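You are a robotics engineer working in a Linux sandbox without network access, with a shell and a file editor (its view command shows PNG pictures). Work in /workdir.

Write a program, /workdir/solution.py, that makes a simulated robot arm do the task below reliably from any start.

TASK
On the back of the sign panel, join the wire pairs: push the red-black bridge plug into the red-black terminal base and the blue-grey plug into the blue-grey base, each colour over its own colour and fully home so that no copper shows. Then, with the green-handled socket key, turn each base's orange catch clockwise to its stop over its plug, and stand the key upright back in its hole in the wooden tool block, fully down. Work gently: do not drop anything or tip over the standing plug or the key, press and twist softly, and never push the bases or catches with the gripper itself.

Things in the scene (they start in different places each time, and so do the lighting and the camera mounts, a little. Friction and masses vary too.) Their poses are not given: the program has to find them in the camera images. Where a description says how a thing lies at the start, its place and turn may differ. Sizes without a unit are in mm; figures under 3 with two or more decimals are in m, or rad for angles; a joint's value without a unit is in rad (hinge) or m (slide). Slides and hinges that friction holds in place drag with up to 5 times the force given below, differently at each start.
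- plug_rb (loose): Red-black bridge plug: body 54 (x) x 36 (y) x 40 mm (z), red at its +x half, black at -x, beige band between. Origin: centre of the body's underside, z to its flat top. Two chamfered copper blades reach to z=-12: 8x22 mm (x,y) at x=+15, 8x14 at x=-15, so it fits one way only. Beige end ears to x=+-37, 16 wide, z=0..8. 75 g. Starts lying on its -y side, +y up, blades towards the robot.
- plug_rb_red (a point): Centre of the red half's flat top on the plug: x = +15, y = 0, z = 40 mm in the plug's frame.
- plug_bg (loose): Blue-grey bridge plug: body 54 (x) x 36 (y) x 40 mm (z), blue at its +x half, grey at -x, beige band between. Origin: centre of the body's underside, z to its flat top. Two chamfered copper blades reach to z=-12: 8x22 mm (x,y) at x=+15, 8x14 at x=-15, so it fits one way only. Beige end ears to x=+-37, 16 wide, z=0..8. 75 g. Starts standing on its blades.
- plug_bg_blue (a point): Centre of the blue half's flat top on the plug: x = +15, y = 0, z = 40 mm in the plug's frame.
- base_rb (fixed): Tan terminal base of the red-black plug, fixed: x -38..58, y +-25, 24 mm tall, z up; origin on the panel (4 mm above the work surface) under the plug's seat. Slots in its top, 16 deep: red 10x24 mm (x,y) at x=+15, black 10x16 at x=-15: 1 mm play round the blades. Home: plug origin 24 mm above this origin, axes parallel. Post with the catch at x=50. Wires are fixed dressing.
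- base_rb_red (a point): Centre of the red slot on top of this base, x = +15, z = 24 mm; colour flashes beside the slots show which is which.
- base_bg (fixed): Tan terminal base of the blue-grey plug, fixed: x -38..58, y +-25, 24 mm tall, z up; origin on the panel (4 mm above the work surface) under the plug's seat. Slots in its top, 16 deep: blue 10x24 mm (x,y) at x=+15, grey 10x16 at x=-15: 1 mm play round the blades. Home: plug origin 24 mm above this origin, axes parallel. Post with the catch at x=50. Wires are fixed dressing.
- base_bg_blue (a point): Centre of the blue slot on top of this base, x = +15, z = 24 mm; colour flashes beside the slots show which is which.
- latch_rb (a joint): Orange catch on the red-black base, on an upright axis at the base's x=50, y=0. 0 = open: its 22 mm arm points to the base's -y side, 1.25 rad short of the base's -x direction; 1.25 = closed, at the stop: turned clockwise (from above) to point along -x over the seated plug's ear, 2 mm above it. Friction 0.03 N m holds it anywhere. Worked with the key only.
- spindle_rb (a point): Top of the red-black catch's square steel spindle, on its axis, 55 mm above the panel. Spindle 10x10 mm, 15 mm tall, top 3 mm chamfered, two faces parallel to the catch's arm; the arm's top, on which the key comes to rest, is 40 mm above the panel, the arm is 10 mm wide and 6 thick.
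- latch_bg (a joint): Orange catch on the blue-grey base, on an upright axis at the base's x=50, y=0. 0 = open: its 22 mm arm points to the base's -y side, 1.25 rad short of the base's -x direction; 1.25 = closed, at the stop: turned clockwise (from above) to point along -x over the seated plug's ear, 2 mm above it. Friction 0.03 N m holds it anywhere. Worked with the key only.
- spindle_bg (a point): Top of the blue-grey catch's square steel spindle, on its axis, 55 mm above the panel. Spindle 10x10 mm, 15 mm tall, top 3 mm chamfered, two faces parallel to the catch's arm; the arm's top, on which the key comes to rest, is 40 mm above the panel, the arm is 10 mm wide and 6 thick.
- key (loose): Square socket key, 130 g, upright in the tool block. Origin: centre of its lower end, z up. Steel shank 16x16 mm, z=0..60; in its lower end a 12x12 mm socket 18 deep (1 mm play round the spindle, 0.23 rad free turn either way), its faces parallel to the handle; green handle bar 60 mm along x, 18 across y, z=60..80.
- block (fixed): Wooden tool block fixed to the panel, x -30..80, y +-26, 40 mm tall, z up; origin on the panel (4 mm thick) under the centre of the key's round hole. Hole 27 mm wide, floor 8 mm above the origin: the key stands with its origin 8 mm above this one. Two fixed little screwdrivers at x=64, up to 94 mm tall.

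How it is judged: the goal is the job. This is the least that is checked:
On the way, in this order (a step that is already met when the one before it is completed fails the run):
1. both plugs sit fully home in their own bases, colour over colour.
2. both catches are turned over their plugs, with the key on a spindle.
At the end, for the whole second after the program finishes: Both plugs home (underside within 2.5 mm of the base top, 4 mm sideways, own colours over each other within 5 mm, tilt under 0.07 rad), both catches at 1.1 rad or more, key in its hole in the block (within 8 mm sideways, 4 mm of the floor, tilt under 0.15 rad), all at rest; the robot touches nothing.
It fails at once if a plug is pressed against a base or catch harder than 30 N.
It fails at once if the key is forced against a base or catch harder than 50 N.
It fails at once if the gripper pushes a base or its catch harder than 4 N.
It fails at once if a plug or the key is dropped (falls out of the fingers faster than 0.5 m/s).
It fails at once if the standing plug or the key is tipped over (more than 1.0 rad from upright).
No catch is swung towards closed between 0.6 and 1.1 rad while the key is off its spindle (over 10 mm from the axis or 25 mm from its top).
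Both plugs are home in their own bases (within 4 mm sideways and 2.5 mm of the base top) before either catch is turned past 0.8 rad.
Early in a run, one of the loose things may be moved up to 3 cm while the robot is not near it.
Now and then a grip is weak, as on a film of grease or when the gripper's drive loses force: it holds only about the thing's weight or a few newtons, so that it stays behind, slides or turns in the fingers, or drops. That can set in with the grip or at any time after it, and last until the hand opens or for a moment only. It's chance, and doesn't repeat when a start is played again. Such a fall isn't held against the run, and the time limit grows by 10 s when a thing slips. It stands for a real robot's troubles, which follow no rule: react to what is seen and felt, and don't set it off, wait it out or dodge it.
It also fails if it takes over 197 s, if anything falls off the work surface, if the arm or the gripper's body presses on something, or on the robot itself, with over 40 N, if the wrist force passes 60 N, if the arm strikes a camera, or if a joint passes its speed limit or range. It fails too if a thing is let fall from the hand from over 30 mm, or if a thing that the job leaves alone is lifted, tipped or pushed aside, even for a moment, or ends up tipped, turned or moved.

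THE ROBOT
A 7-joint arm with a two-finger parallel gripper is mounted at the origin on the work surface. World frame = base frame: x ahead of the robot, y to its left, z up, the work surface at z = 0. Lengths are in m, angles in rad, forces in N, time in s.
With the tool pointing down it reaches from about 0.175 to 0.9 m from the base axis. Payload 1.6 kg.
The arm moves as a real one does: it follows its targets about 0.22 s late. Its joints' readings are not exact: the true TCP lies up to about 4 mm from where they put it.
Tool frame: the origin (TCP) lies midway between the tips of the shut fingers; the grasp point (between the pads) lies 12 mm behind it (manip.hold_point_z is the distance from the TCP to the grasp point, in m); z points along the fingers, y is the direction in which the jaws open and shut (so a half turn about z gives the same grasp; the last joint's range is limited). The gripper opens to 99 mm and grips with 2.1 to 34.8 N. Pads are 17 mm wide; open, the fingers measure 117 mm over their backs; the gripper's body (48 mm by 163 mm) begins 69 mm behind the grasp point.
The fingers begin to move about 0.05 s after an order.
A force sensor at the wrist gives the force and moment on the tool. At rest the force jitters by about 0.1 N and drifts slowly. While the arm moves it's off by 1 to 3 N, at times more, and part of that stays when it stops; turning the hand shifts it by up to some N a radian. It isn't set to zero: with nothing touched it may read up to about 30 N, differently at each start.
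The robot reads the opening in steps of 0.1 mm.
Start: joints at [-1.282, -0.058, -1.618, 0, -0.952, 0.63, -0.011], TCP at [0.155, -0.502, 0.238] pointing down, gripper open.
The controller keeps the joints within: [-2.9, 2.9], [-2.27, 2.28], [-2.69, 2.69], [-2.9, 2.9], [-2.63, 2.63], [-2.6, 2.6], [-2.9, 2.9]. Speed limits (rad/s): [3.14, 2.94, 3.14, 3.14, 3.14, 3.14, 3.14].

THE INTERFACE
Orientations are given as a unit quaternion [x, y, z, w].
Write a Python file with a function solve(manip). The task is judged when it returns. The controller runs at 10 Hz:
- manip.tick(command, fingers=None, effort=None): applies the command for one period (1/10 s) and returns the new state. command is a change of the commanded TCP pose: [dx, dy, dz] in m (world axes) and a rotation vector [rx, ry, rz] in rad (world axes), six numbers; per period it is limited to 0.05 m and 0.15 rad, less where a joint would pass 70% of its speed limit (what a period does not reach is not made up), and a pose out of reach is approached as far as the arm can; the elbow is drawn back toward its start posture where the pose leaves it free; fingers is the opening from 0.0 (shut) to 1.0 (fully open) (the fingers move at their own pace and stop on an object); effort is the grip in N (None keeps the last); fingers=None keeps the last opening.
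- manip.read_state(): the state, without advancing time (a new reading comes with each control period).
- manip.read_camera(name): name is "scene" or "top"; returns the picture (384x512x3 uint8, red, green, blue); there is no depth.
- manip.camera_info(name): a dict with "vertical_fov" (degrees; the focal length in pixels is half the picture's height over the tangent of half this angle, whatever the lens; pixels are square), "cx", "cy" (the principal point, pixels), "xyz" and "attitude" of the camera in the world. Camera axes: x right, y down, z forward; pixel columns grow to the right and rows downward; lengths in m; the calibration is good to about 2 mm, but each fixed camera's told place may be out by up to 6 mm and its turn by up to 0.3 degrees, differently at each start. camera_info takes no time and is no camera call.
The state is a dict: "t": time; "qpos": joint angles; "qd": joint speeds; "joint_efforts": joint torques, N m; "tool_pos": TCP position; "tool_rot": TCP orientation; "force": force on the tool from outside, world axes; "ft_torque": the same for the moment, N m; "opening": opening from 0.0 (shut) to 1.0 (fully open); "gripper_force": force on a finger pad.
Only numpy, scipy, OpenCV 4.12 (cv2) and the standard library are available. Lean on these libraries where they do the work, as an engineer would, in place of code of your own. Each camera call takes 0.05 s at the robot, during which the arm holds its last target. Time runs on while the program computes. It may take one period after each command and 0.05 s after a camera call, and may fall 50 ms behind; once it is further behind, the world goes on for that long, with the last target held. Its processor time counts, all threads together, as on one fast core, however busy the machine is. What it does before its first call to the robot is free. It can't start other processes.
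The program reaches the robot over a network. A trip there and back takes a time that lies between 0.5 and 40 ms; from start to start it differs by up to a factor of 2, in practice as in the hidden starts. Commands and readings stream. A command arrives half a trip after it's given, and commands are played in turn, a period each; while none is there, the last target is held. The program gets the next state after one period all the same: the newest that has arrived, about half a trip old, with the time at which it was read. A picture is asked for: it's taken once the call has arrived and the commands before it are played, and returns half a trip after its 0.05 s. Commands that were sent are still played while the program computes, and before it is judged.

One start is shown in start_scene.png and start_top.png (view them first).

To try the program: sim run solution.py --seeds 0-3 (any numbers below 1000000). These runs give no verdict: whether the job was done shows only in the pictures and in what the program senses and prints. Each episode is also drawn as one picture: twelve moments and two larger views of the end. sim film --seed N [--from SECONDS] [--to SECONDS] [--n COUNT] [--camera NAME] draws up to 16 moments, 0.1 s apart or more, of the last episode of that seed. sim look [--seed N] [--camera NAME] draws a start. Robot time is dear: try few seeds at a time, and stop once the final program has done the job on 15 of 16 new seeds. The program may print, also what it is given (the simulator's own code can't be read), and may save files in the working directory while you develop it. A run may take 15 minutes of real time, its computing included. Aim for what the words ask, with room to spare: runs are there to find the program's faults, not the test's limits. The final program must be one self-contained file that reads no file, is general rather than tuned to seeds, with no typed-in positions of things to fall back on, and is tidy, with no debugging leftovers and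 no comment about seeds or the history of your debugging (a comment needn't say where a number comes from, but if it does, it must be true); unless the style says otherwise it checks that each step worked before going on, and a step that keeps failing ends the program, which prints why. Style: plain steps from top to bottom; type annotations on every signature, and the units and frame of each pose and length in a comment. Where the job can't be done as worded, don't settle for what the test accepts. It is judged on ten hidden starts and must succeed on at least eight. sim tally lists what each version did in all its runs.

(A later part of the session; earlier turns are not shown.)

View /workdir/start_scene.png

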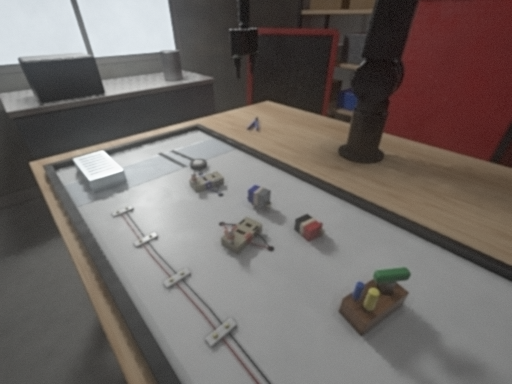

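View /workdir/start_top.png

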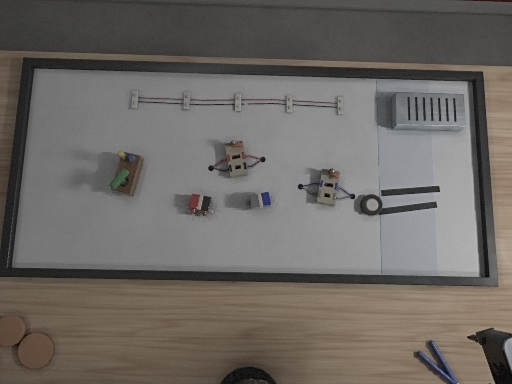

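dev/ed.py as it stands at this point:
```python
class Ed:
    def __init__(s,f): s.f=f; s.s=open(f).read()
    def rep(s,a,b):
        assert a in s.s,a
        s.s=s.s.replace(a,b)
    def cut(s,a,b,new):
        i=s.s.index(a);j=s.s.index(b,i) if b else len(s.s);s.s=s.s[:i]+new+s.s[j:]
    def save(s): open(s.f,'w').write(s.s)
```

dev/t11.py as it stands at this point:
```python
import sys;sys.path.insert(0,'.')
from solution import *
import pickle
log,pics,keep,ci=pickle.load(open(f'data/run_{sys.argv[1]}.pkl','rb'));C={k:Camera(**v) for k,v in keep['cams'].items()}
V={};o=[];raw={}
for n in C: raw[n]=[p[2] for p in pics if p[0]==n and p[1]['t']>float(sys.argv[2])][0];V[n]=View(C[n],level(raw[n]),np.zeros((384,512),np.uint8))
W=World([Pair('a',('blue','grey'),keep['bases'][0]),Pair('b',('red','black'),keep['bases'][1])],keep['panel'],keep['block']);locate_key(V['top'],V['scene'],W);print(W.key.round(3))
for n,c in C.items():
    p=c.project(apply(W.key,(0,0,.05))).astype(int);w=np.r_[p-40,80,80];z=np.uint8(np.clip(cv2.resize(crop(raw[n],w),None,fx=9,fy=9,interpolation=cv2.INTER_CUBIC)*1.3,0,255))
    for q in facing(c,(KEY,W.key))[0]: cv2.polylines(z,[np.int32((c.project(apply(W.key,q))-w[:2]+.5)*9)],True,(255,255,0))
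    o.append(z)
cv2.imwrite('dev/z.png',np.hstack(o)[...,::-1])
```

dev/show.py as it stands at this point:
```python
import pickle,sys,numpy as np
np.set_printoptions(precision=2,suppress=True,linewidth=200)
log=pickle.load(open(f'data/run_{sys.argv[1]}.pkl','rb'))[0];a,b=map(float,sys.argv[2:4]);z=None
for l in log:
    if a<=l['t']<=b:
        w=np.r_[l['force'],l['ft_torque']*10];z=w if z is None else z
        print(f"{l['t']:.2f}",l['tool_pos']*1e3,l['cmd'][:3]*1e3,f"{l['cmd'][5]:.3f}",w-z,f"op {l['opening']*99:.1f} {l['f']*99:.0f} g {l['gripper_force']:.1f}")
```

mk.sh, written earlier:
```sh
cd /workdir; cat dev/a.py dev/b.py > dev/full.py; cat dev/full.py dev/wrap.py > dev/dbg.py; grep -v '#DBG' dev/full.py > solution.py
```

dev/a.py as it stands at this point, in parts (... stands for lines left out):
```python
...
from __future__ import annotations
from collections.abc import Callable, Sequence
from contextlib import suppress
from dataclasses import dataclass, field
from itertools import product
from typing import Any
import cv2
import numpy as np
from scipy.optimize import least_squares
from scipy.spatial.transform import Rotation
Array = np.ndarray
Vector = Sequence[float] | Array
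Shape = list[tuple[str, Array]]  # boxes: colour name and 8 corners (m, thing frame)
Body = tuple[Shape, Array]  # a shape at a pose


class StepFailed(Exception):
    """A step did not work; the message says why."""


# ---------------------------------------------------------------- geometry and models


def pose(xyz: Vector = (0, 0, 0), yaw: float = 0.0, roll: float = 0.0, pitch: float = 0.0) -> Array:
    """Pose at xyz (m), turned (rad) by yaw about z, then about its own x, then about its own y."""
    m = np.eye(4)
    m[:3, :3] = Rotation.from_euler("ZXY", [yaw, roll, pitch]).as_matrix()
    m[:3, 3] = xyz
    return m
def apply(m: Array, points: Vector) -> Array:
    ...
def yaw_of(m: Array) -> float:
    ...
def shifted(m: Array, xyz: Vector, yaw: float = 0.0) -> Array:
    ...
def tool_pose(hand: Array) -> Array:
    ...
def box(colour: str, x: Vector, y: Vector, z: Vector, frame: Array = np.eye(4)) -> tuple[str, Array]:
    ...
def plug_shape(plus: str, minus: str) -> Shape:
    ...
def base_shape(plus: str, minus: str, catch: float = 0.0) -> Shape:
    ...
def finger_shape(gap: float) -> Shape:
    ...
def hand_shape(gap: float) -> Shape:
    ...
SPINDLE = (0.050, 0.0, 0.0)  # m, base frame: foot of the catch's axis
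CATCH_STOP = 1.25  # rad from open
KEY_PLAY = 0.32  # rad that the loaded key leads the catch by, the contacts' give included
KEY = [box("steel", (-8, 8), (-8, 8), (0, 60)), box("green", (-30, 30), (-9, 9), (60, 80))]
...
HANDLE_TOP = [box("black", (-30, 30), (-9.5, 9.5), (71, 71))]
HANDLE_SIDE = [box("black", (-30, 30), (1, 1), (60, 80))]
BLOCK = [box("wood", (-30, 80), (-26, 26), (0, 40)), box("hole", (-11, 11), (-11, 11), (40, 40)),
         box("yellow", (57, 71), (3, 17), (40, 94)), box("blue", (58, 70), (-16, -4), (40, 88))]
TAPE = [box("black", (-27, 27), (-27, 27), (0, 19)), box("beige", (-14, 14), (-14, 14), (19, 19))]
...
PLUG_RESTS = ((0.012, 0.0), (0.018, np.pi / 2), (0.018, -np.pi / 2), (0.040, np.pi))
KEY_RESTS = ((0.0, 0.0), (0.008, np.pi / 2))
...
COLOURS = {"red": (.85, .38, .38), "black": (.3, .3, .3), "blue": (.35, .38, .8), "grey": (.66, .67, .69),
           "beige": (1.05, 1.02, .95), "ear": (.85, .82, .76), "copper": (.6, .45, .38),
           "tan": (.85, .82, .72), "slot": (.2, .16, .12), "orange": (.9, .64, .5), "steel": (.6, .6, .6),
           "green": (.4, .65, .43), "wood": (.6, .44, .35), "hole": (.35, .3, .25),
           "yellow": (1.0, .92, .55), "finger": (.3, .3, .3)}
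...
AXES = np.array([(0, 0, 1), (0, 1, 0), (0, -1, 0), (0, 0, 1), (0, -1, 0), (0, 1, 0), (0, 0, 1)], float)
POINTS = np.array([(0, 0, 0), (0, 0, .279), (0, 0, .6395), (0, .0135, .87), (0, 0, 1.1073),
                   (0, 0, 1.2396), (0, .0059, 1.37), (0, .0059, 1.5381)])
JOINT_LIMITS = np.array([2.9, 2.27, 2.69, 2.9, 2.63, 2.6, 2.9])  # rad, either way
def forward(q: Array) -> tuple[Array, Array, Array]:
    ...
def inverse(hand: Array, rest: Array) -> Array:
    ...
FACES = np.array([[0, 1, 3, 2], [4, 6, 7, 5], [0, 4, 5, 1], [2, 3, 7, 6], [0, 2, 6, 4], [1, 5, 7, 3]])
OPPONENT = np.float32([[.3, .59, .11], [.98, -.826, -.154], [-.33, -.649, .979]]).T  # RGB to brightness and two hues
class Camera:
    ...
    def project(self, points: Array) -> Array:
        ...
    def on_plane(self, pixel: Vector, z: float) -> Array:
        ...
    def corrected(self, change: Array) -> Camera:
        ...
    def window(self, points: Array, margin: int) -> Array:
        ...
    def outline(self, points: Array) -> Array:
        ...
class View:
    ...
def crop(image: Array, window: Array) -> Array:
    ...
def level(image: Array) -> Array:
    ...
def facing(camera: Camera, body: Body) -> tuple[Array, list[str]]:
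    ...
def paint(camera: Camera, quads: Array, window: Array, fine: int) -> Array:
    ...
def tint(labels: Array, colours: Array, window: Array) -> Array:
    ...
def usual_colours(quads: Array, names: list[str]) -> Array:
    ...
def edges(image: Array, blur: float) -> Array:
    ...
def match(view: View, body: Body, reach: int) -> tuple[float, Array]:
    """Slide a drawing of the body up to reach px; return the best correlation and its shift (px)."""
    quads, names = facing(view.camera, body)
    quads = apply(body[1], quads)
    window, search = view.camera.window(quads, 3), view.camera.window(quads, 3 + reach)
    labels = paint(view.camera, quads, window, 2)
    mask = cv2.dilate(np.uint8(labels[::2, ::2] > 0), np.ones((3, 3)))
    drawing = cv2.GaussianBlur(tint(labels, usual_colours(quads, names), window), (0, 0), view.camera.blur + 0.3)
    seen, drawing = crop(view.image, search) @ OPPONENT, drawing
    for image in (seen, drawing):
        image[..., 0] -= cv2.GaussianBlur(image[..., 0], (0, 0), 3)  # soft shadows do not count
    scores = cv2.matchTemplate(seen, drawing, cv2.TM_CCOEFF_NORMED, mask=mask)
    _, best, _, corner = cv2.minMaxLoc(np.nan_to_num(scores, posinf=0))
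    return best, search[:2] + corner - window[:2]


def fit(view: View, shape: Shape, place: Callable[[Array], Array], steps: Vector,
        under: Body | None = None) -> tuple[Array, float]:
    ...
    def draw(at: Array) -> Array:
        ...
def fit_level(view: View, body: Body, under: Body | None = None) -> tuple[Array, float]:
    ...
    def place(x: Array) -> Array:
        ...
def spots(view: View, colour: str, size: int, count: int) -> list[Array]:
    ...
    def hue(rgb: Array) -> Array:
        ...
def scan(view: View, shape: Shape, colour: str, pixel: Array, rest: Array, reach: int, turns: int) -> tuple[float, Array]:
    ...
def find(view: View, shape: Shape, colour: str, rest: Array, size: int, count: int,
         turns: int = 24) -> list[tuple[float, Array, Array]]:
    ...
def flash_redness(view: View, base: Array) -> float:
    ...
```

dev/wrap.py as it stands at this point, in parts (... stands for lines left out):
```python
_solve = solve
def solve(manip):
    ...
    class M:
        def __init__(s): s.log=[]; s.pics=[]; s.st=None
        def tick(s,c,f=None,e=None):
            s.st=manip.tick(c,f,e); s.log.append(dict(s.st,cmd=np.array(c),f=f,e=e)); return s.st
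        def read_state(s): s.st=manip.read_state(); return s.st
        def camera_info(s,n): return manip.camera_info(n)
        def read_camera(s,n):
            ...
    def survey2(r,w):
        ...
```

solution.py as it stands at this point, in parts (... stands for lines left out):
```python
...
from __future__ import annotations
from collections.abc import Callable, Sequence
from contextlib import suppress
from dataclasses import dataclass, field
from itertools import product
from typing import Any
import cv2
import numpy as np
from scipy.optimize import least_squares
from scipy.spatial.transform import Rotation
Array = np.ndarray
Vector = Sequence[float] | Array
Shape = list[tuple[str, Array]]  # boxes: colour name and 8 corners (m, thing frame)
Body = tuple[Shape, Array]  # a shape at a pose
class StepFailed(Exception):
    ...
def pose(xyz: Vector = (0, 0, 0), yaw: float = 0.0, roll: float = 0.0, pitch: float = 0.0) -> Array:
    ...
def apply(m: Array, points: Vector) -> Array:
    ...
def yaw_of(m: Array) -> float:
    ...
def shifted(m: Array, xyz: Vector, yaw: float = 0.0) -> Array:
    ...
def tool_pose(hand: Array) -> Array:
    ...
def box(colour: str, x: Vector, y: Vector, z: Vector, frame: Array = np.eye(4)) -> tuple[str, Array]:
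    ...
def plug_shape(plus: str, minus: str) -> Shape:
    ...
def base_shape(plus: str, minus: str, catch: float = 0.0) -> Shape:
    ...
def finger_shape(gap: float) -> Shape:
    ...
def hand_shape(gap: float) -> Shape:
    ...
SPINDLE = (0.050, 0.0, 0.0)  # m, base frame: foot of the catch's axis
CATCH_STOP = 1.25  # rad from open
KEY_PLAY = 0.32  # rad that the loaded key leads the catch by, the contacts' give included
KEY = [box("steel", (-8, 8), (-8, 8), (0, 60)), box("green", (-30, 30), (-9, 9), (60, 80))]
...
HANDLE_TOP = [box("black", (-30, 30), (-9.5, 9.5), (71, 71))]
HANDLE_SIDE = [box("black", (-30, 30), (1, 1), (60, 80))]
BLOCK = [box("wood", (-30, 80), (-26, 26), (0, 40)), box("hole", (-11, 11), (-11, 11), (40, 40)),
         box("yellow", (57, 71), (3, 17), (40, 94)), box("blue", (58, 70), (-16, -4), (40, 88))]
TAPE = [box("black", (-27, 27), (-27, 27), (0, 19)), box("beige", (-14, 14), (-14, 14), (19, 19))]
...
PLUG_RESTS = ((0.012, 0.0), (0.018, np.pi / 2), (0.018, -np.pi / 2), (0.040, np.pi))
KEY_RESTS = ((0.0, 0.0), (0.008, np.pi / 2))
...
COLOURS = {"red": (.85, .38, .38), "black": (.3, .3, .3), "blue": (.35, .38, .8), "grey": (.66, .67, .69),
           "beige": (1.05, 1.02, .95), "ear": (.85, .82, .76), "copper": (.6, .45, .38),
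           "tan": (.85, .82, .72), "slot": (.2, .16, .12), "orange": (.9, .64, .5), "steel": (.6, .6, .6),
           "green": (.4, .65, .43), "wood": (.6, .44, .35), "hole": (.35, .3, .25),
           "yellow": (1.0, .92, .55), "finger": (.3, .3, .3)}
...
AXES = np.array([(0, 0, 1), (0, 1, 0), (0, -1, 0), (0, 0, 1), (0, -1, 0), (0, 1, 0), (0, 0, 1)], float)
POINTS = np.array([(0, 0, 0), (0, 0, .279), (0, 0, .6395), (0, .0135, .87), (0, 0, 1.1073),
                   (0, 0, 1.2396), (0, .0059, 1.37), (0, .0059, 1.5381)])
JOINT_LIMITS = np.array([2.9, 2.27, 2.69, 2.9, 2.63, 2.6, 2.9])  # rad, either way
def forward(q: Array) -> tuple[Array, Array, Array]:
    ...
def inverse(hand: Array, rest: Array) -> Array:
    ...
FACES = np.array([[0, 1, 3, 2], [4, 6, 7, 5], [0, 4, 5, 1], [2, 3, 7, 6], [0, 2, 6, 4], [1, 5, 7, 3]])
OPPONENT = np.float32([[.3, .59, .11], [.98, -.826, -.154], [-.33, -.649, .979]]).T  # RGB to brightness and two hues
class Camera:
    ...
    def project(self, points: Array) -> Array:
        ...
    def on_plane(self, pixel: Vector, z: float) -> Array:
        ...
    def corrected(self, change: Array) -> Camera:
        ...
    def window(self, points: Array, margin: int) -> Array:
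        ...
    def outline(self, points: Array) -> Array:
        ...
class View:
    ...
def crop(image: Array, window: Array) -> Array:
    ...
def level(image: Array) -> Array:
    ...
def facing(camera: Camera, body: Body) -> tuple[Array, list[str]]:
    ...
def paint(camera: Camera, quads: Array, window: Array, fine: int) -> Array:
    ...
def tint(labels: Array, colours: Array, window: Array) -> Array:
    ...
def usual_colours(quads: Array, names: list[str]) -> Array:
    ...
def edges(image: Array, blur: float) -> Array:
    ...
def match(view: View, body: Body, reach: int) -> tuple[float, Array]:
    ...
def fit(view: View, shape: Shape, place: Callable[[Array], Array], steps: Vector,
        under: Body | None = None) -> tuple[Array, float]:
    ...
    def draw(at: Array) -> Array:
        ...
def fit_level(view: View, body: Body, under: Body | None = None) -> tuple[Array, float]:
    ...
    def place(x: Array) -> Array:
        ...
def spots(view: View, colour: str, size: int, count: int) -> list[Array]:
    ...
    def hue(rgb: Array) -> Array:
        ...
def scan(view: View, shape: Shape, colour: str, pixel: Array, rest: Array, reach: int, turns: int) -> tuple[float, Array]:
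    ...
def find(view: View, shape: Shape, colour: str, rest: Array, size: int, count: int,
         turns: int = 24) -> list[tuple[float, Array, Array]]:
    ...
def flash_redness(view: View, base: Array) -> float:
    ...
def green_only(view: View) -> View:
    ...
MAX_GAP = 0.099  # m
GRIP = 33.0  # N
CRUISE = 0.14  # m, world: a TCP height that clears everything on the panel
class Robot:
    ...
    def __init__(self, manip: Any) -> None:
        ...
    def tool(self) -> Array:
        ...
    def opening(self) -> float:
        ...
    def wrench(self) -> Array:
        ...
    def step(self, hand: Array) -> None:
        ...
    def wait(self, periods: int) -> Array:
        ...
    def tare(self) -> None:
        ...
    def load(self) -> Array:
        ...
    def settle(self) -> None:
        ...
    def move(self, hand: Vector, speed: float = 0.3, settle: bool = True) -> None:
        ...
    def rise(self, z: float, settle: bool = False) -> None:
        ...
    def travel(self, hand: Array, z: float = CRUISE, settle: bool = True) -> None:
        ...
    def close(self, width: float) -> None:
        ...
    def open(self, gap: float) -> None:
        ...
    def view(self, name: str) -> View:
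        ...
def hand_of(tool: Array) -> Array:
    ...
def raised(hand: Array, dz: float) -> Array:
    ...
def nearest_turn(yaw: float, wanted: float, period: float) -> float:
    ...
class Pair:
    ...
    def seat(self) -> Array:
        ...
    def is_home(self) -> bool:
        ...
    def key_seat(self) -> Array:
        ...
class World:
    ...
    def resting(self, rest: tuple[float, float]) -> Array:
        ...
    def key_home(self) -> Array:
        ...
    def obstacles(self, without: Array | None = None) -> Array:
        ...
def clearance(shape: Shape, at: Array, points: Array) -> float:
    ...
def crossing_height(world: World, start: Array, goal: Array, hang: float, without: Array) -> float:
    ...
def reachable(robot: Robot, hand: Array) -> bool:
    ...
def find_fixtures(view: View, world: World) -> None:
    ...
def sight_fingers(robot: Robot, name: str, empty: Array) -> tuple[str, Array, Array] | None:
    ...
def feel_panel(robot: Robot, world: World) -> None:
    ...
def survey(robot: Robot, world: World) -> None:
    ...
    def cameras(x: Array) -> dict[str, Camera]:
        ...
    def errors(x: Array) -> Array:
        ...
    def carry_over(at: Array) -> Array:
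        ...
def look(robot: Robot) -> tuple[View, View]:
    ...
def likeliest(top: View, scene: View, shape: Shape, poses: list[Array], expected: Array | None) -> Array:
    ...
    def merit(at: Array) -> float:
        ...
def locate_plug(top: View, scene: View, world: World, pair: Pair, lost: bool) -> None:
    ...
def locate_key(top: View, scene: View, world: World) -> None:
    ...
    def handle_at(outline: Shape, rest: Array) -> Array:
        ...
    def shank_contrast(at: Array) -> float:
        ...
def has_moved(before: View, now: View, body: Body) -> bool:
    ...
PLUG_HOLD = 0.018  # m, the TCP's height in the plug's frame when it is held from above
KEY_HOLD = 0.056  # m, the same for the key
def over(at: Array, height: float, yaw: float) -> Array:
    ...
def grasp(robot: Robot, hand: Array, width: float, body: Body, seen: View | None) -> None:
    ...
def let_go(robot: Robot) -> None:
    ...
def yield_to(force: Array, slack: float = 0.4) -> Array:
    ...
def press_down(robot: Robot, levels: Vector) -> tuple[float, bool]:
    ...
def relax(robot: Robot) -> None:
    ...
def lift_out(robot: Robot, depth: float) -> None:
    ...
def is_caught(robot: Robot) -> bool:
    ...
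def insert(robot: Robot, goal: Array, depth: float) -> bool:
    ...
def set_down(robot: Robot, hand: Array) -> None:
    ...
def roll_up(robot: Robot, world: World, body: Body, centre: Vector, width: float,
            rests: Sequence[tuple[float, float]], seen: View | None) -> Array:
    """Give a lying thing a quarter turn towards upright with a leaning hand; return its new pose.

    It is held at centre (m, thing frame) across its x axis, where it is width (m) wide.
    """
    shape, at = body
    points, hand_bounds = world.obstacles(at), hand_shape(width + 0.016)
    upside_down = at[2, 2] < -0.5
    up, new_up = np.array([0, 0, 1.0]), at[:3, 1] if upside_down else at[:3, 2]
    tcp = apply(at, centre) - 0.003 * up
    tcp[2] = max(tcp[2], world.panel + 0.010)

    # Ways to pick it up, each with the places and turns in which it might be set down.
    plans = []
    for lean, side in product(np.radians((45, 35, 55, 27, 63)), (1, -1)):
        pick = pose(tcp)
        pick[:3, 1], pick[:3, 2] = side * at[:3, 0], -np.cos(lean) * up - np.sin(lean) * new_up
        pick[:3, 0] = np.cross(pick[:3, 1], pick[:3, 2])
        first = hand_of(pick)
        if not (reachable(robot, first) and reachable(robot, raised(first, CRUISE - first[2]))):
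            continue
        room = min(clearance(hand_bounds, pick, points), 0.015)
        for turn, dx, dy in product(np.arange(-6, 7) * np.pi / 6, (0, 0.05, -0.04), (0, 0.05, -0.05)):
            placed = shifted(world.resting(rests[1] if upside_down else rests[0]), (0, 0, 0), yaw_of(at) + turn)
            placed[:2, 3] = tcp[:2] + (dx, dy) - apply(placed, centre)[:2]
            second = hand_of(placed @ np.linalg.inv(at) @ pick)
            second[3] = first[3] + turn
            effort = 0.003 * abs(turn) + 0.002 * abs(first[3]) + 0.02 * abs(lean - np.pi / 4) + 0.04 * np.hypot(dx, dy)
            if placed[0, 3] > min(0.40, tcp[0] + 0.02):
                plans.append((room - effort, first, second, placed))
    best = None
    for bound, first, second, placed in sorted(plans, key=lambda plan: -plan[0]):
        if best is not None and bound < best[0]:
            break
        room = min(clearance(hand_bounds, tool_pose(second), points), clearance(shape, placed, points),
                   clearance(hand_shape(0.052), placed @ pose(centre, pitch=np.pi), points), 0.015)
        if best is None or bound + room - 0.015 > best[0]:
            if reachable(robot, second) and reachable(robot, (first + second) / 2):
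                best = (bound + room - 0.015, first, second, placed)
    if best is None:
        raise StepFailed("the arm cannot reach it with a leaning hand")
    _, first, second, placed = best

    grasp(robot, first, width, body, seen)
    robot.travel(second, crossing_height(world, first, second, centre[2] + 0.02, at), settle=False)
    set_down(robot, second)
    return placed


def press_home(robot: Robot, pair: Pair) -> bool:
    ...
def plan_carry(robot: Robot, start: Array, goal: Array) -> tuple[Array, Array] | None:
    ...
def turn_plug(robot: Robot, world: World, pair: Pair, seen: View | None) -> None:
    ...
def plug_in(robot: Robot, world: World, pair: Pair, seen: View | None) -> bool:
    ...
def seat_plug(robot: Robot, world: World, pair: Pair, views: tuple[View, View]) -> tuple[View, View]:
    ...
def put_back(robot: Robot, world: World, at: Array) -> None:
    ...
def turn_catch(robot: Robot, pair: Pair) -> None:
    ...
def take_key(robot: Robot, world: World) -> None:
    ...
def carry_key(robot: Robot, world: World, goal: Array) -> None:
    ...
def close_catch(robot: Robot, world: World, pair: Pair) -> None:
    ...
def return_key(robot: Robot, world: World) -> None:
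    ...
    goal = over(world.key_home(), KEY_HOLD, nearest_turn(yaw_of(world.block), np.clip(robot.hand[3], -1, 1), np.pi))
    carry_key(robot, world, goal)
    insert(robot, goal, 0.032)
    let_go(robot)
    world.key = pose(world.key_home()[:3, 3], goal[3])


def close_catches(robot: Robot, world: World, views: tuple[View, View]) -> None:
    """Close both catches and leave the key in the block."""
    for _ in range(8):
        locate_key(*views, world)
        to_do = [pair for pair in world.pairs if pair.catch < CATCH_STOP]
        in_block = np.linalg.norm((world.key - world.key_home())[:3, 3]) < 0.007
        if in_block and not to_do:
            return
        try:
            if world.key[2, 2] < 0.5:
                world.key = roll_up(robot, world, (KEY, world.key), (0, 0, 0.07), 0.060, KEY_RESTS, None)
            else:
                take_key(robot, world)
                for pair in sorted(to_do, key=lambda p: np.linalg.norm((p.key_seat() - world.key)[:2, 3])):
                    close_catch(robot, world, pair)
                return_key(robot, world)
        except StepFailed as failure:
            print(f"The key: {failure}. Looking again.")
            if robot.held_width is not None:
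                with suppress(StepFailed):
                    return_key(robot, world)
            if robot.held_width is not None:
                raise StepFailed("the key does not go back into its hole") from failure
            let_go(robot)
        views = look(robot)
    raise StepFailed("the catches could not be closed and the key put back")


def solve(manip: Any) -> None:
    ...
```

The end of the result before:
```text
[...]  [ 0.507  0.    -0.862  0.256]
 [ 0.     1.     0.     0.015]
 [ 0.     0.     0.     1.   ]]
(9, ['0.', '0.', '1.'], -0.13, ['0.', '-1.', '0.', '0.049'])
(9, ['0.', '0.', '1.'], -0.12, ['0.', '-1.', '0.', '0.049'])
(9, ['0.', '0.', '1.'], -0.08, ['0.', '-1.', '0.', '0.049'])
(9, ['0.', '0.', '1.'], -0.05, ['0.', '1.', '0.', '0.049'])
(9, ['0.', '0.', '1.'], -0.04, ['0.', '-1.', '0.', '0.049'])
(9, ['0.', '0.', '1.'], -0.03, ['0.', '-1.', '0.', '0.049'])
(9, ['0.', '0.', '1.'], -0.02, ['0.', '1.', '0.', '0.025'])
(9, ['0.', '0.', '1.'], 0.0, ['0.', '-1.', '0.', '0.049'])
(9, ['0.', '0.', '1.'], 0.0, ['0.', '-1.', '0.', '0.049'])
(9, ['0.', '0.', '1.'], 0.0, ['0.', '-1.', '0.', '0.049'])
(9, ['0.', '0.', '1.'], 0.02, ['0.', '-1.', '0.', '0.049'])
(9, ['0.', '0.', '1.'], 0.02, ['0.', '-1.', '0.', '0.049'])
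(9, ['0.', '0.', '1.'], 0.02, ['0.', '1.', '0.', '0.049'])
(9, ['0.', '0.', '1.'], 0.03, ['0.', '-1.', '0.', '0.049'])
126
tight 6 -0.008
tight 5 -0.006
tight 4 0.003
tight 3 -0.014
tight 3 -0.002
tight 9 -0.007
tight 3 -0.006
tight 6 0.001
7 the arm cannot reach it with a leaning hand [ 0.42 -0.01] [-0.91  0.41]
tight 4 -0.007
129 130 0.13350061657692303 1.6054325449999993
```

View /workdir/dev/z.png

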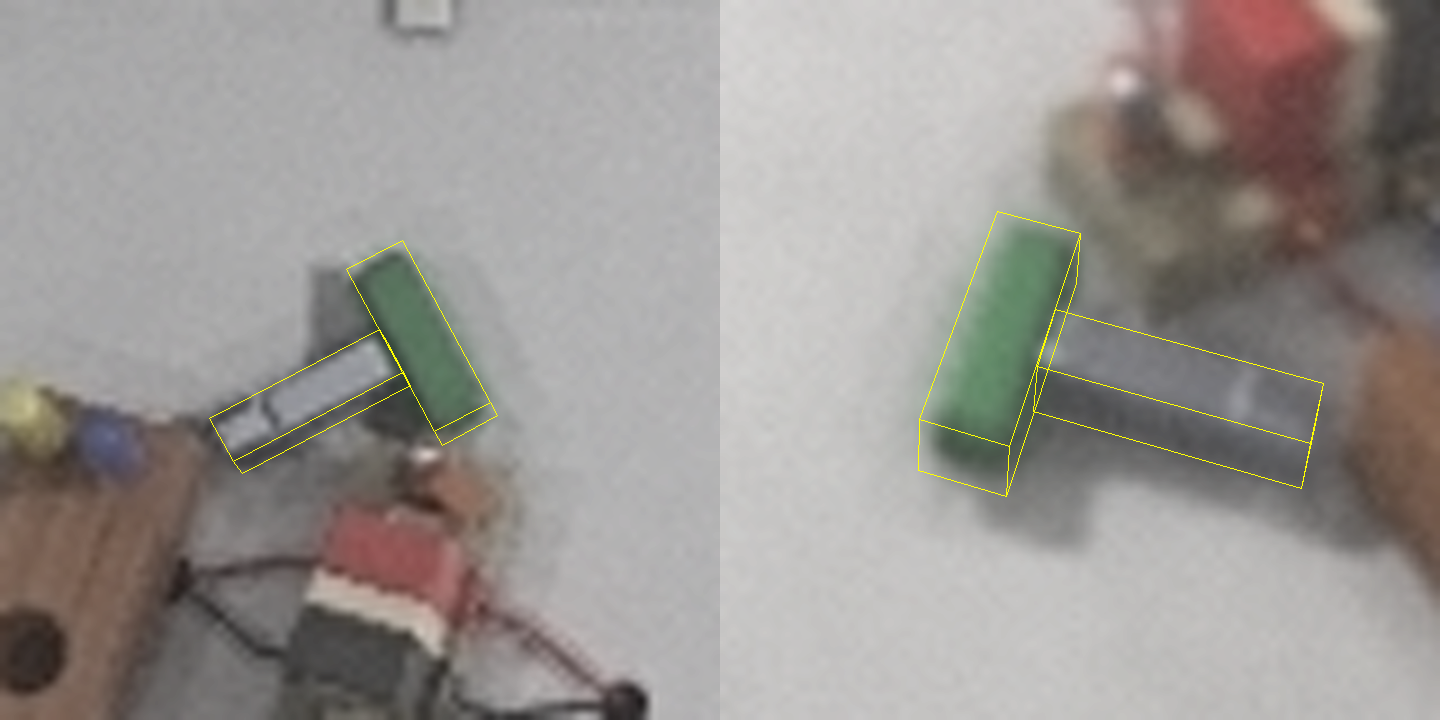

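```bash
cd /workdir && grep -h "^ *roll" dev/out_*.txt; cat > /tmp/e.py <<'EOF'
import sys; sys.path.insert(0,'dev')
from ed import Ed
e=Ed('dev/a.py')
e.rep('''    """A step did not work; the message says why."""
''','''    """A step did not work; the message says why."""


class NoRoom(StepFailed):
    """The hand cannot get at a thing as it lies."""
''')
e.rep('''    seen, drawing = crop(view.image, search) @ OPPONENT, drawing
''','''    seen = crop(view.image, search) @ OPPONENT
''')
e.save()
e=Ed('dev/b.py')
e.rep('''        room = min(clearance(hand_bounds, pick, points), 0.015)
''','''        room = min(clearance(hand_bounds, pick, points), 0.015)
        if room < -0.004:  # the bounds are about this generous
            continue
''')
e.rep('''        raise StepFailed("the arm cannot reach it with a leaning hand")''','''        raise NoRoom("a leaning hand cannot get at it")''')
e.rep('''def close_catches(''','''def stand_key_up(robot: Robot, world: World) -> None:
    """Stand the lying key up or, if there is no room for that, lay it down in a free spot first."""
    with suppress(NoRoom):
        world.key = roll_up(robot, world, (KEY, world.key), (0, 0, 0.07), 0.060, KEY_RESTS, None)
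        return
    points, shank = world.obstacles(world.key), world.key @ pose((0, 0, 0.048))
    first = over(shank, -0.003, nearest_turn(yaw_of(shank) + np.pi / 2, 0, np.pi))
    if clearance(hand_shape(0.032), tool_pose(first), points) < -0.004:
        raise NoRoom("the fingers cannot get at it")
    hands = [np.r_[x, y, first[2:]] for x, y in product(np.arange(0.48, 0.66, 0.04), np.arange(-0.28, 0.3, 0.04))]
    second = max(hands, key=lambda hand: min(np.linalg.norm(points[:, :2] - hand[:2], axis=1).min(), 0.12)
                 - 0.05 * np.linalg.norm(hand - first))
    grasp(robot, first, 0.016, (KEY, world.key), None)
    robot.travel(second, crossing_height(world, first, second, 0.02, world.key), settle=False)
    set_down(robot, second)


def close_catches(''')
e.rep('''                world.key = roll_up(robot, world, (KEY, world.key), (0, 0, 0.07), 0.060, KEY_RESTS, None)
            else:
                take_key''','''                stand_key_up(robot, world)
            else:
                take_key''')
e.save()
EOF
python3 /tmp/e.py; sh dev/mk.sh
cat > dev/inj.py <<'EOF'
import sys
s=open('dev/dbg.py').read();w,run=sys.argv[2],sys.argv[3]
s=s.replace("            s.st=manip.tick(c,f,e);",f"""            held=abs(s.st['opening']*99-{w})<2 and s.st['gripper_force']>10
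            s.run=getattr(s,'run',0)+(np.hypot(c[0],c[1]) if held else 0)
            if s.run>{run} and not hasattr(s,'n'): s.n=3; print('INJECT',s.st['t'],s.st['tool_pos'])
            if getattr(s,'n',0)>0: s.n-=1; f=({w}+8)/99
            s.st=manip.tick(c,f,e);""")
open(sys.argv[1],'w').write(s)
EOF
python3 dev/inj.py dev/drop_key.py 18 0.09; sim run dev/drop_key.py --seeds 10,3 > dev/out_dk.txt;  grep -vE "^ *(rest|turn|finger|tie|plans|-?[0-9]\.[0-9] +-?[0-9])" dev/out_dk.txt
```

```text
    roll 0.0087 [ 0.462 -0.251  0.022 -0.239 -0.785] [ 0.465 -0.25   0.037  0.284  0.785] 33.8417
    roll 0.0132 [ 0.495 -0.029  0.022  0.112 -0.785] [ 0.497 -0.027  0.037  0.636  0.785] 36.35
    roll 0.0099 [ 0.465 -0.123  0.022 -0.043 -0.611] [ 0.467 -0.122  0.037  0.48   0.96 ] 33.125
    roll 0.0132 [ 0.494 -0.029  0.022  0.138 -0.785] [ 0.496 -0.027  0.037  0.661  0.785] 36.8167
    roll 0.0134 [ 0.479  0.034  0.022  0.034 -0.785] [ 0.481  0.033  0.037 -0.489  0.785] 36.2333
    roll 0.0133 [ 0.465  0.024  0.022 -0.066 -0.785] [ 0.467  0.022  0.037 -0.589  0.785] 46.9583
    roll 0.0133 [ 0.465  0.023  0.022 -0.071 -0.785] [ 0.467  0.022  0.037 -0.594  0.785] 57.575
    roll 0.0138 [ 0.563 -0.133  0.022 -0.613 -0.785] [ 0.566 -0.135  0.037 -0.613  0.785] 34.0917
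    roll 0.0133 [ 0.465  0.024  0.022 -0.064 -0.785] [ 0.467  0.022  0.037 -0.587  0.785] 37.075
    roll 0.0105 [ 0.531  0.177  0.022 -0.489 -0.611] [ 0.534  0.176  0.037 -0.489  0.96 ] 37.7083
    roll 0.0137 [ 0.495  0.009  0.022 -0.659 -0.785] [ 0.497  0.008  0.037 -0.659  0.785] 33.4333
    roll 0.0098 [ 0.468  0.175  0.022  0.071 -0.611] [ 0.47   0.173  0.039 -0.453  0.96 ] 54.1833
    roll 0.0141 [ 0.514  0.001  0.022  0.468 -0.785] [0.517 0.003 0.039 0.468 0.785] 35.625
    roll -0.0002 [ 0.453 -0.057  0.022  0.526 -0.785] [ 0.416 -0.056  0.039  0.526  0.785] 46.95
    roll -0.0052 [ 0.462 -0.006  0.022 -0.309 -0.785] [ 0.464 -0.058  0.039 -0.833  0.785] 44.275
    roll 0.0141 [ 0.514  0.001  0.022  0.469 -0.785] [0.517 0.003 0.039 0.469 0.785] 34.75
    roll -0.0133 [ 0.69   0.196  0.017 -0.866  0.611] [ 0.692  0.196  0.077 -0.342 -0.96 ] 84.1333
    roll -0.0135 [ 0.69   0.196  0.017 -0.894  0.611] [ 0.692  0.196  0.077 -0.37  -0.96 ] 91.5833
    roll -0.0135 [ 0.69   0.196  0.017 -0.87   0.611] [ 0.692  0.195  0.077 -0.347 -0.96 ] 98.975
    roll -0.0133 [ 0.69   0.196  0.017 -0.872  0.611] [ 0.692  0.196  0.077 -0.348 -0.96 ] 106.4333
    roll -0.013 [ 0.69   0.196  0.017 -0.906  0.611] [ 0.692  0.196  0.077 -0.382 -0.96 ] 113.9833
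    roll -0.0133 [ 0.689  0.196  0.017 -0.873  0.611] [ 0.691  0.195  0.077 -0.35  -0.96 ] 121.4167
    roll -0.0134 [ 0.69   0.196  0.017 -0.864  0.611] [ 0.692  0.195  0.077 -0.341 -0.96 ] 128.8417
    roll 0.0094 [ 0.464 -0.252  0.022 -0.238 -0.785] [ 0.467 -0.252  0.039 -0.238  0.785] 41.8833
seed 10: ran (166.89 s, 8.48 s of it while the program computed)
  peaks (forces smoothed over 0.04 s; joint_speed as a share of its limit): {'wrist_N': 7.5, 'joint_speed': 0.54}
  printed:
    TAG 125105
    calib 0.006799910420178171 [ 0.8 -0.2 -0.4 -0.7 -0.3  0.9 -0.4 -0.1  0.2  0.   0.1 -0.   2.3 -0.5
    red-black [0.    1.    0.    0.025] [ 0.4964 -0.0078] from seat [-0.0468 -0.2249 -0.006 ] 2.273
    blue-grey [0.    0.    1.    0.019] [0.4405 0.1643] from seat [-0.0468  0.4139 -0.012 ] -1.839
    still 1.0 0.995
    insert True [ 0.07 -0.11  0.08] [-1.23  0.8   6.18  0.19  0.29  0.01] 31.775
    blue-grey [0.    0.    1.    0.031] [ 0.584  -0.2255] from seat [-0.0008  0.0011  0.    ] -0.003
    red-black [0.    1.    0.    0.025] [ 0.4964 -0.0078] from seat [-0.0468 -0.2249 -0.006 ] 2.277
    roll 0.0141 [ 0.514  0.001  0.022  0.469 -0.785] [0.517 0.003 0.039 0.469 0.785] 35.075
    still 1.0 0.998
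    set down True 0.0012 [ 1.42  0.52  4.13  0.22 -0.73 -0.03] 49.0
    red-black [0.    0.    1.    0.019] [0.5126 0.0011] from seat [-0.0331 -0.2124 -0.012 ] 2.275
    still 1.0 0.996
    insert True [-0.96 -0.02 -0.1 ] [-1.74 -0.17  6.6  -0.11  0.38 -0.  ] 68.5583
    red-black [0.    0.    1.    0.031] [0.595  0.2003] from seat [0.0001 0.0006 0.    ] 0.006
    key [ 0.0012 -0.0003 -0.    ] 2.662
    INJECT 80.8833 [0.58964583 0.28798722 0.18065891]
    The key: it slipped in the fingers. Looking again.
    key [ 0.1049 -0.1197 -0.    ] 0.761
    key [ 0.0426  0.3958 -0.    ] 0.758
    key [ 0.0328 -0.0066 -0.    ] 0.758
    roll 0.011 [ 0.704  0.198  0.017 -0.813 -0.785] [ 0.703  0.2    0.077 -0.813  0.785] 83.6833
    The key: it slipped in the fingers. Looking again.
    key [ 0.105  -0.1184 -0.    ] 0.737
    key [ 0.0425  0.397  -0.    ] 0.736
    key [ 0.0327 -0.0054 -0.    ] 0.736
    roll 0.0103 [ 0.704  0.2    0.017 -0.831 -0.785] [ 0.703  0.201  0.077 -0.831  0.785] 92.95
    set down True 0.0031 [-0.19 -0.14  6.33 -0.59 -0.48 -0.04] 105.7167
    key [ 0.1259 -0.1124 -0.    ] 0.746
    key [ 0.0627  0.4027 -0.    ] 0.738
    key [ 0.0529  0.0003 -0.    ] 0.738
    insert True [-0.36  0.33  0.05] [-1.26 -0.08  6.93 -0.02  0.36 -0.01] 125.7583
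    stop -0.032 drag 0.122 peak 0.169
    insert True [ 0.21 -0.24  0.04] [-1.26  0.28  7.88  0.13  0.26 -0.  ] 142.5583
    stop -0.014 drag 0.11 peak 0.155
    insert True [ 0.29 -0.06  0.02] [-1.07 -0.82  7.06 -0.17  0.33 -0.01] 161.8583
    key [ 0.0008 -0.001  -0.    ] 2.881
    Done: both plugs are home, both catches are closed and the key is in its block.
seed 3: stopped at 108.72 s: the force at the wrist passed 60 N (108.72 s, 9.68 s of it while the program computed)
  peaks (forces smoothed over 0.04 s; joint_speed as a share of its limit): {'wrist_N': 60.09, 'joint_speed': 0.54}
  printed:
    TAG 124813
    calib 0.00682798461133401 [ 0.7  0.7 -0.1 -0.6 -0.8  0.8 -0.3  1.7  0.3  0.7  0.2 -0.6  0.2 -1.2
    red-black [0.    1.    0.    0.025] [0.4607 0.0333] from seat [-0.165  0.131 -0.006] 1.526
    blue-grey [0.    0.    1.    0.019] [ 0.4341 -0.0277] from seat [-0.0566 -0.2509 -0.012 ] 2.263
    still 1.0 0.997
    insert True [-0.49 -0.12 -0.01] [-0.61 -0.45  6.97 -0.23  0.17  0.01] 33.4167
    blue-grey [0.    0.    1.    0.031] [0.5481 0.2034] from seat [0.0002 0.0005 0.    ] -0.034
    red-black [0.    1.    0.    0.025] [0.4609 0.0337] from seat [-0.1647  0.1314 -0.006 ] 1.516
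    roll 0.0134 [ 0.481  0.034  0.022  0.029 -0.785] [ 0.484  0.033  0.039 -0.494  0.785] 36.8167
    still 1.0 0.998
    set down True 0.0016 [ 0.98 -0.06  3.31 -0.22 -0.62  0.02] 51.625
    red-black [0.    0.    1.    0.019] [0.4794 0.0347] from seat [-0.1462  0.1309 -0.012 ] 1.004
    still 1.0 0.998
    insert True [-0.31 -0.09 -0.19] [-0.84 -0.81  5.71 -0.11  0.27  0.01] 69.4667
    red-black [0.    0.    1.    0.031] [ 0.6359 -0.0828] from seat [-0.0002  0.0005  0.    ] 0.004
    key [ 0.0005 -0.0004 -0.    ] 2.076
    INJECT 83.2667 [0.44339935 0.40788407 0.18059138]
    The key: it slipped in the fingers. Looking again.
    key [ 0.0606 -0.1762  0.    ] 1.747
    key [-0.1085  0.0508 -0.    ] 1.75
    key [-0.1981  0.3211 -0.    ] 1.75
    roll -0.0033 [0.501 0.261 0.017 0.193 0.785] [ 0.463  0.261  0.077  0.193 -0.785] 85.7667
    The key: the hand met something on its way. Looking again.
    key [ 0.0605 -0.1771 -0.    ] 1.746
    key [-0.1087  0.05   -0.    ] 1.747
    key [-0.1982  0.3203 -0.    ] 1.747
    roll -0.0041 [0.501 0.26  0.017 0.192 0.785] [ 0.463  0.26   0.077  0.192 -0.785] 94.8667
    The key: the arm does not reach its target. Looking again.
    key [ 0.0663 -0.1999 -0.    ] 1.993
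    key [-0.102   0.0267 -0.    ] 2.037
    key [-0.1915  0.297  -0.    ] 2.037
    roll -0.005 [0.507 0.24  0.017 0.485 0.785] [ 0.468  0.241  0.077  0.485 -0.785] 105.3583
seed 3 drawn, picture: /workdir/pics/film_52_3.png
seed 10 drawn, picture: /workdir/pics/film_52_10.png
2 run
```

```bash
cd /workdir && python3 dev/t11.py 124813 85 | tail -4; sim film --seed 3 --from 86 --to 108.7 --n 16; python3 dev/show.py 124813 107.5 109; grep -B12 "roll -0.0052" dev/out_7,10,11,12.txt | grep -v rest; grep -E "^seed|TAG|roll" dev/out_7,10,11,12.txt
```

View /workdir/dev/z.png

```text
[[-0.875 -0.484  0.     0.432]
 [ 0.484 -0.875  0.     0.424]
 [ 0.     0.     1.     0.015]
 [ 0.     0.     0.     1.   ]]
picture: /workdir/pics/part_1_3.png
107.50 [685.06 -79.58 114.88] [-0.11 -0.04 -0.1 ] -0.000 [0. 0. 0. 0. 0. 0.] op 17.8 0 g 33.0
107.60 [685.01 -79.61 114.85] [-0.12 -0.04 -0.1 ] -0.000 [-0.    0.1   0.51  0.4  -0.28  0.01] op 17.8 0 g 33.0
107.70 [684.98 -79.62 114.83] [-0.12 -0.03 -0.02] -0.000 [ 0.04  0.26  1.    0.58 -0.51 -0.07] op 17.8 0 g 33.0
107.80 [684.94 -79.64 114.82] [-0.12 -0.02  0.  ] -0.000 [ 0.21  0.51  1.02  0.79 -0.75 -0.05] op 17.8 0 g 33.0
107.90 [684.9  -79.66 114.82] [-0.1 -0.   0. ] -0.000 [ 0.21  0.16  0.96  1.04 -0.98 -0.05] op 17.8 0 g 33.0
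108.00 [684.86 -79.66 114.82] [-0.1  -0.03  0.02] -0.000 [ 0.47  0.21  1.    1.18 -1.2  -0.06] op 17.8 0 g 33.0
108.10 [684.81 -79.68 114.81] [-0.08 -0.02  1.01] -0.000 [ 0.45  0.42  0.53  1.2  -1.42 -0.04] op 17.8 0 g 33.0
108.20 [684.74 -79.7  114.86] [-0.08 -0.01 -0.01] -0.000 [ 0.68  0.68 -1.08  1.42 -2.06 -0.04] op 17.8 0 g 33.0
108.30 [684.63 -79.73 114.88] [-0.06  0.    0.04] -0.000 [ 1.01  0.32 -1.82  1.44 -2.47 -0.01] op 17.8 0 g 33.0
108.40 [684.44 -79.76 114.89] [-0.04 -0.01 -0.07] -0.000 [ 1.45  0.31 -3.13  1.13 -3.59  0.06] op 17.8 0 g 33.0
108.50 [684.27 -79.79 114.89] [-0.01 -0.01 -0.14] -0.000 [ 1.66 -0.01 -4.1   0.93 -4.24  0.1 ] op 17.8 0 g 33.0
108.60 [684.14 -79.81 114.89] [-0.01 -0.02 -0.12] -0.000 [ 1.92  0.18 -4.55  0.75 -4.58  0.12] op 17.8 0 g 33.0
108.70 [684.03 -79.82 114.88] [ 0.   -0.   -0.06] -0.000 [ 2.19 -0.07 -4.74  0.64 -4.91  0.12] op 17.8 0 g 33.0
108.80 [683.95 -79.82 114.88] [0.  0.  0.4] -0.000 [ 2.13  0.1  -5.16  0.5  -5.03  0.14] op 17.8 0 g 33.0
108.90 [683.8  -79.81 114.91] [0.12 0.49 0.  ] -0.000 [ 1.81  0.1  -5.55  0.44 -5.11  0.08] op 17.8 0 g 33.0
109.00 [683.62 -79.78 114.96] [0.12 0.49 0.  ] -0.000 [ 1.95  0.   -5.87  0.75 -4.92  0.1 ] op 17.8 0 g 33.0
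    blue-grey [0.    0.    1.    0.031] [0.504  0.0786] from seat [ 0.0002 -0.0002  0.    ] 0.003
    red-black [0.    1.    0.    0.025] [ 0.4433 -0.    ] from seat [-0.191   0.1513 -0.006 ] 1.47
    roll -0.0052 [ 0.462 -0.006  0.022 -0.309 -0.785] [ 0.464 -0.058  0.039 -0.833  0.785] 44.275
seed 7: ran (150.62 s, 9.54 s of it while the program computed)
    TAG 122532
    roll 0.0098 [ 0.468  0.175  0.022  0.071 -0.611] [ 0.47   0.173  0.039 -0.453  0.96 ] 54.1833
seed 10: ran (132.78 s, 7.87 s of it while the program computed)
    TAG 125105
    roll 0.0141 [ 0.514  0.001  0.022  0.468 -0.785] [0.517 0.003 0.039 0.468 0.785] 35.625
seed 11: ran (150.38 s, 9.2 s of it while the program computed)
    TAG 125246
    roll -0.0002 [ 0.453 -0.057  0.022  0.526 -0.785] [ 0.416 -0.056  0.039  0.526  0.785] 46.95
seed 12: ran (152.29 s, 8.23 s of it while the program computed)
    TAG 123421
    roll -0.0052 [ 0.462 -0.006  0.022 -0.309 -0.785] [ 0.464 -0.058  0.039 -0.833  0.785] 44.275
seed 7 drawn, picture: /workdir/pics/film_48_7.png
seed 10 drawn, picture: /workdir/pics/film_48_10.png
seed 11 drawn, picture: /workdir/pics/film_48_11.png
seed 12 drawn, picture: /workdir/pics/film_48_12.png
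```

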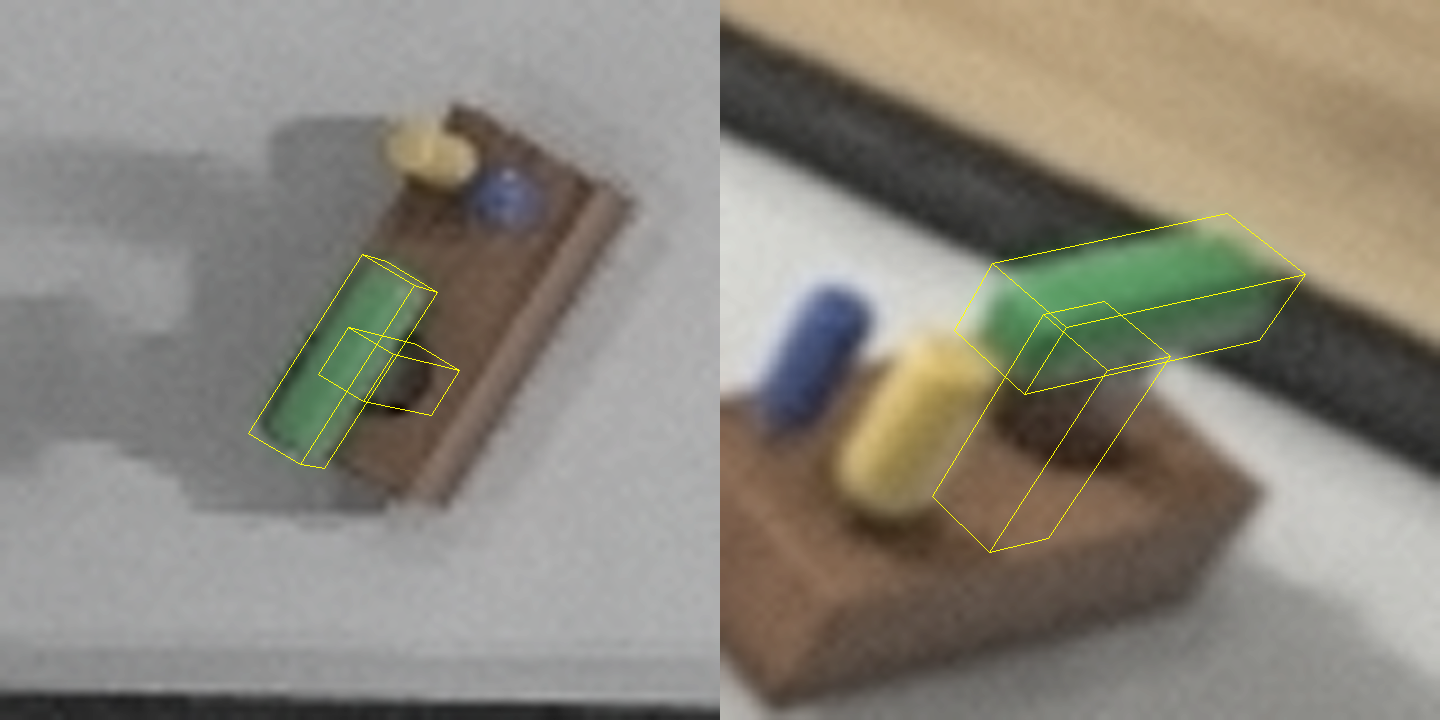

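View /workdir/pics/part_1_3.png

```bash
cd /workdir && sim film --seed 3 --from 84 --to 95 --n 4 --camera top; grep -A12 INJECT dev/out_dk.txt | tail -14
```

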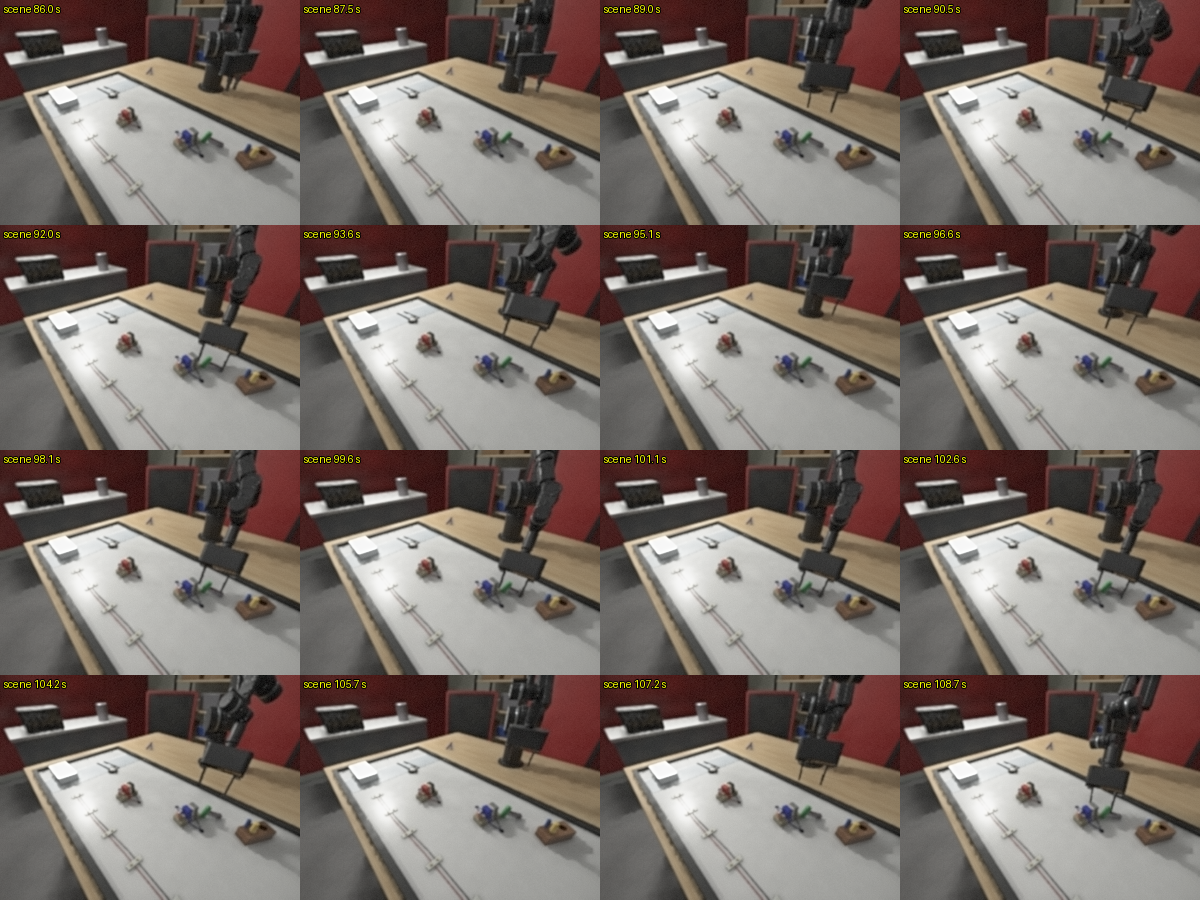

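```text
picture: /workdir/pics/part_2_3.png
--
    INJECT 83.2667 [0.44339935 0.40788407 0.18059138]
    The key: it slipped in the fingers. Looking again.
    key [ 0.0606 -0.1762  0.    ] 1.747
    key [-0.1085  0.0508 -0.    ] 1.75
    key [-0.1981  0.3211 -0.    ] 1.75
      rest [0.    0.    1.    0.007] [0.493  0.2496] 1.748 0.34 -0.02 False
      rest [-0.     1.    -0.     0.015] [0.5695 0.2744] -1.378 0.36 0.21 False
    roll -0.0033 [0.501 0.261 0.017 0.193 0.785] [ 0.463  0.261  0.077  0.193 -0.785] 85.7667
    The key: the hand met something on its way. Looking again.
    key [ 0.0605 -0.1771 -0.    ] 1.746
    key [-0.1087  0.05   -0.    ] 1.747
    key [-0.1982  0.3203 -0.    ] 1.747
      rest [0.    0.    1.    0.007] [0.4929 0.2486] 1.744 0.32 -0.04 False
```

View /workdir/pics/part_2_3.png

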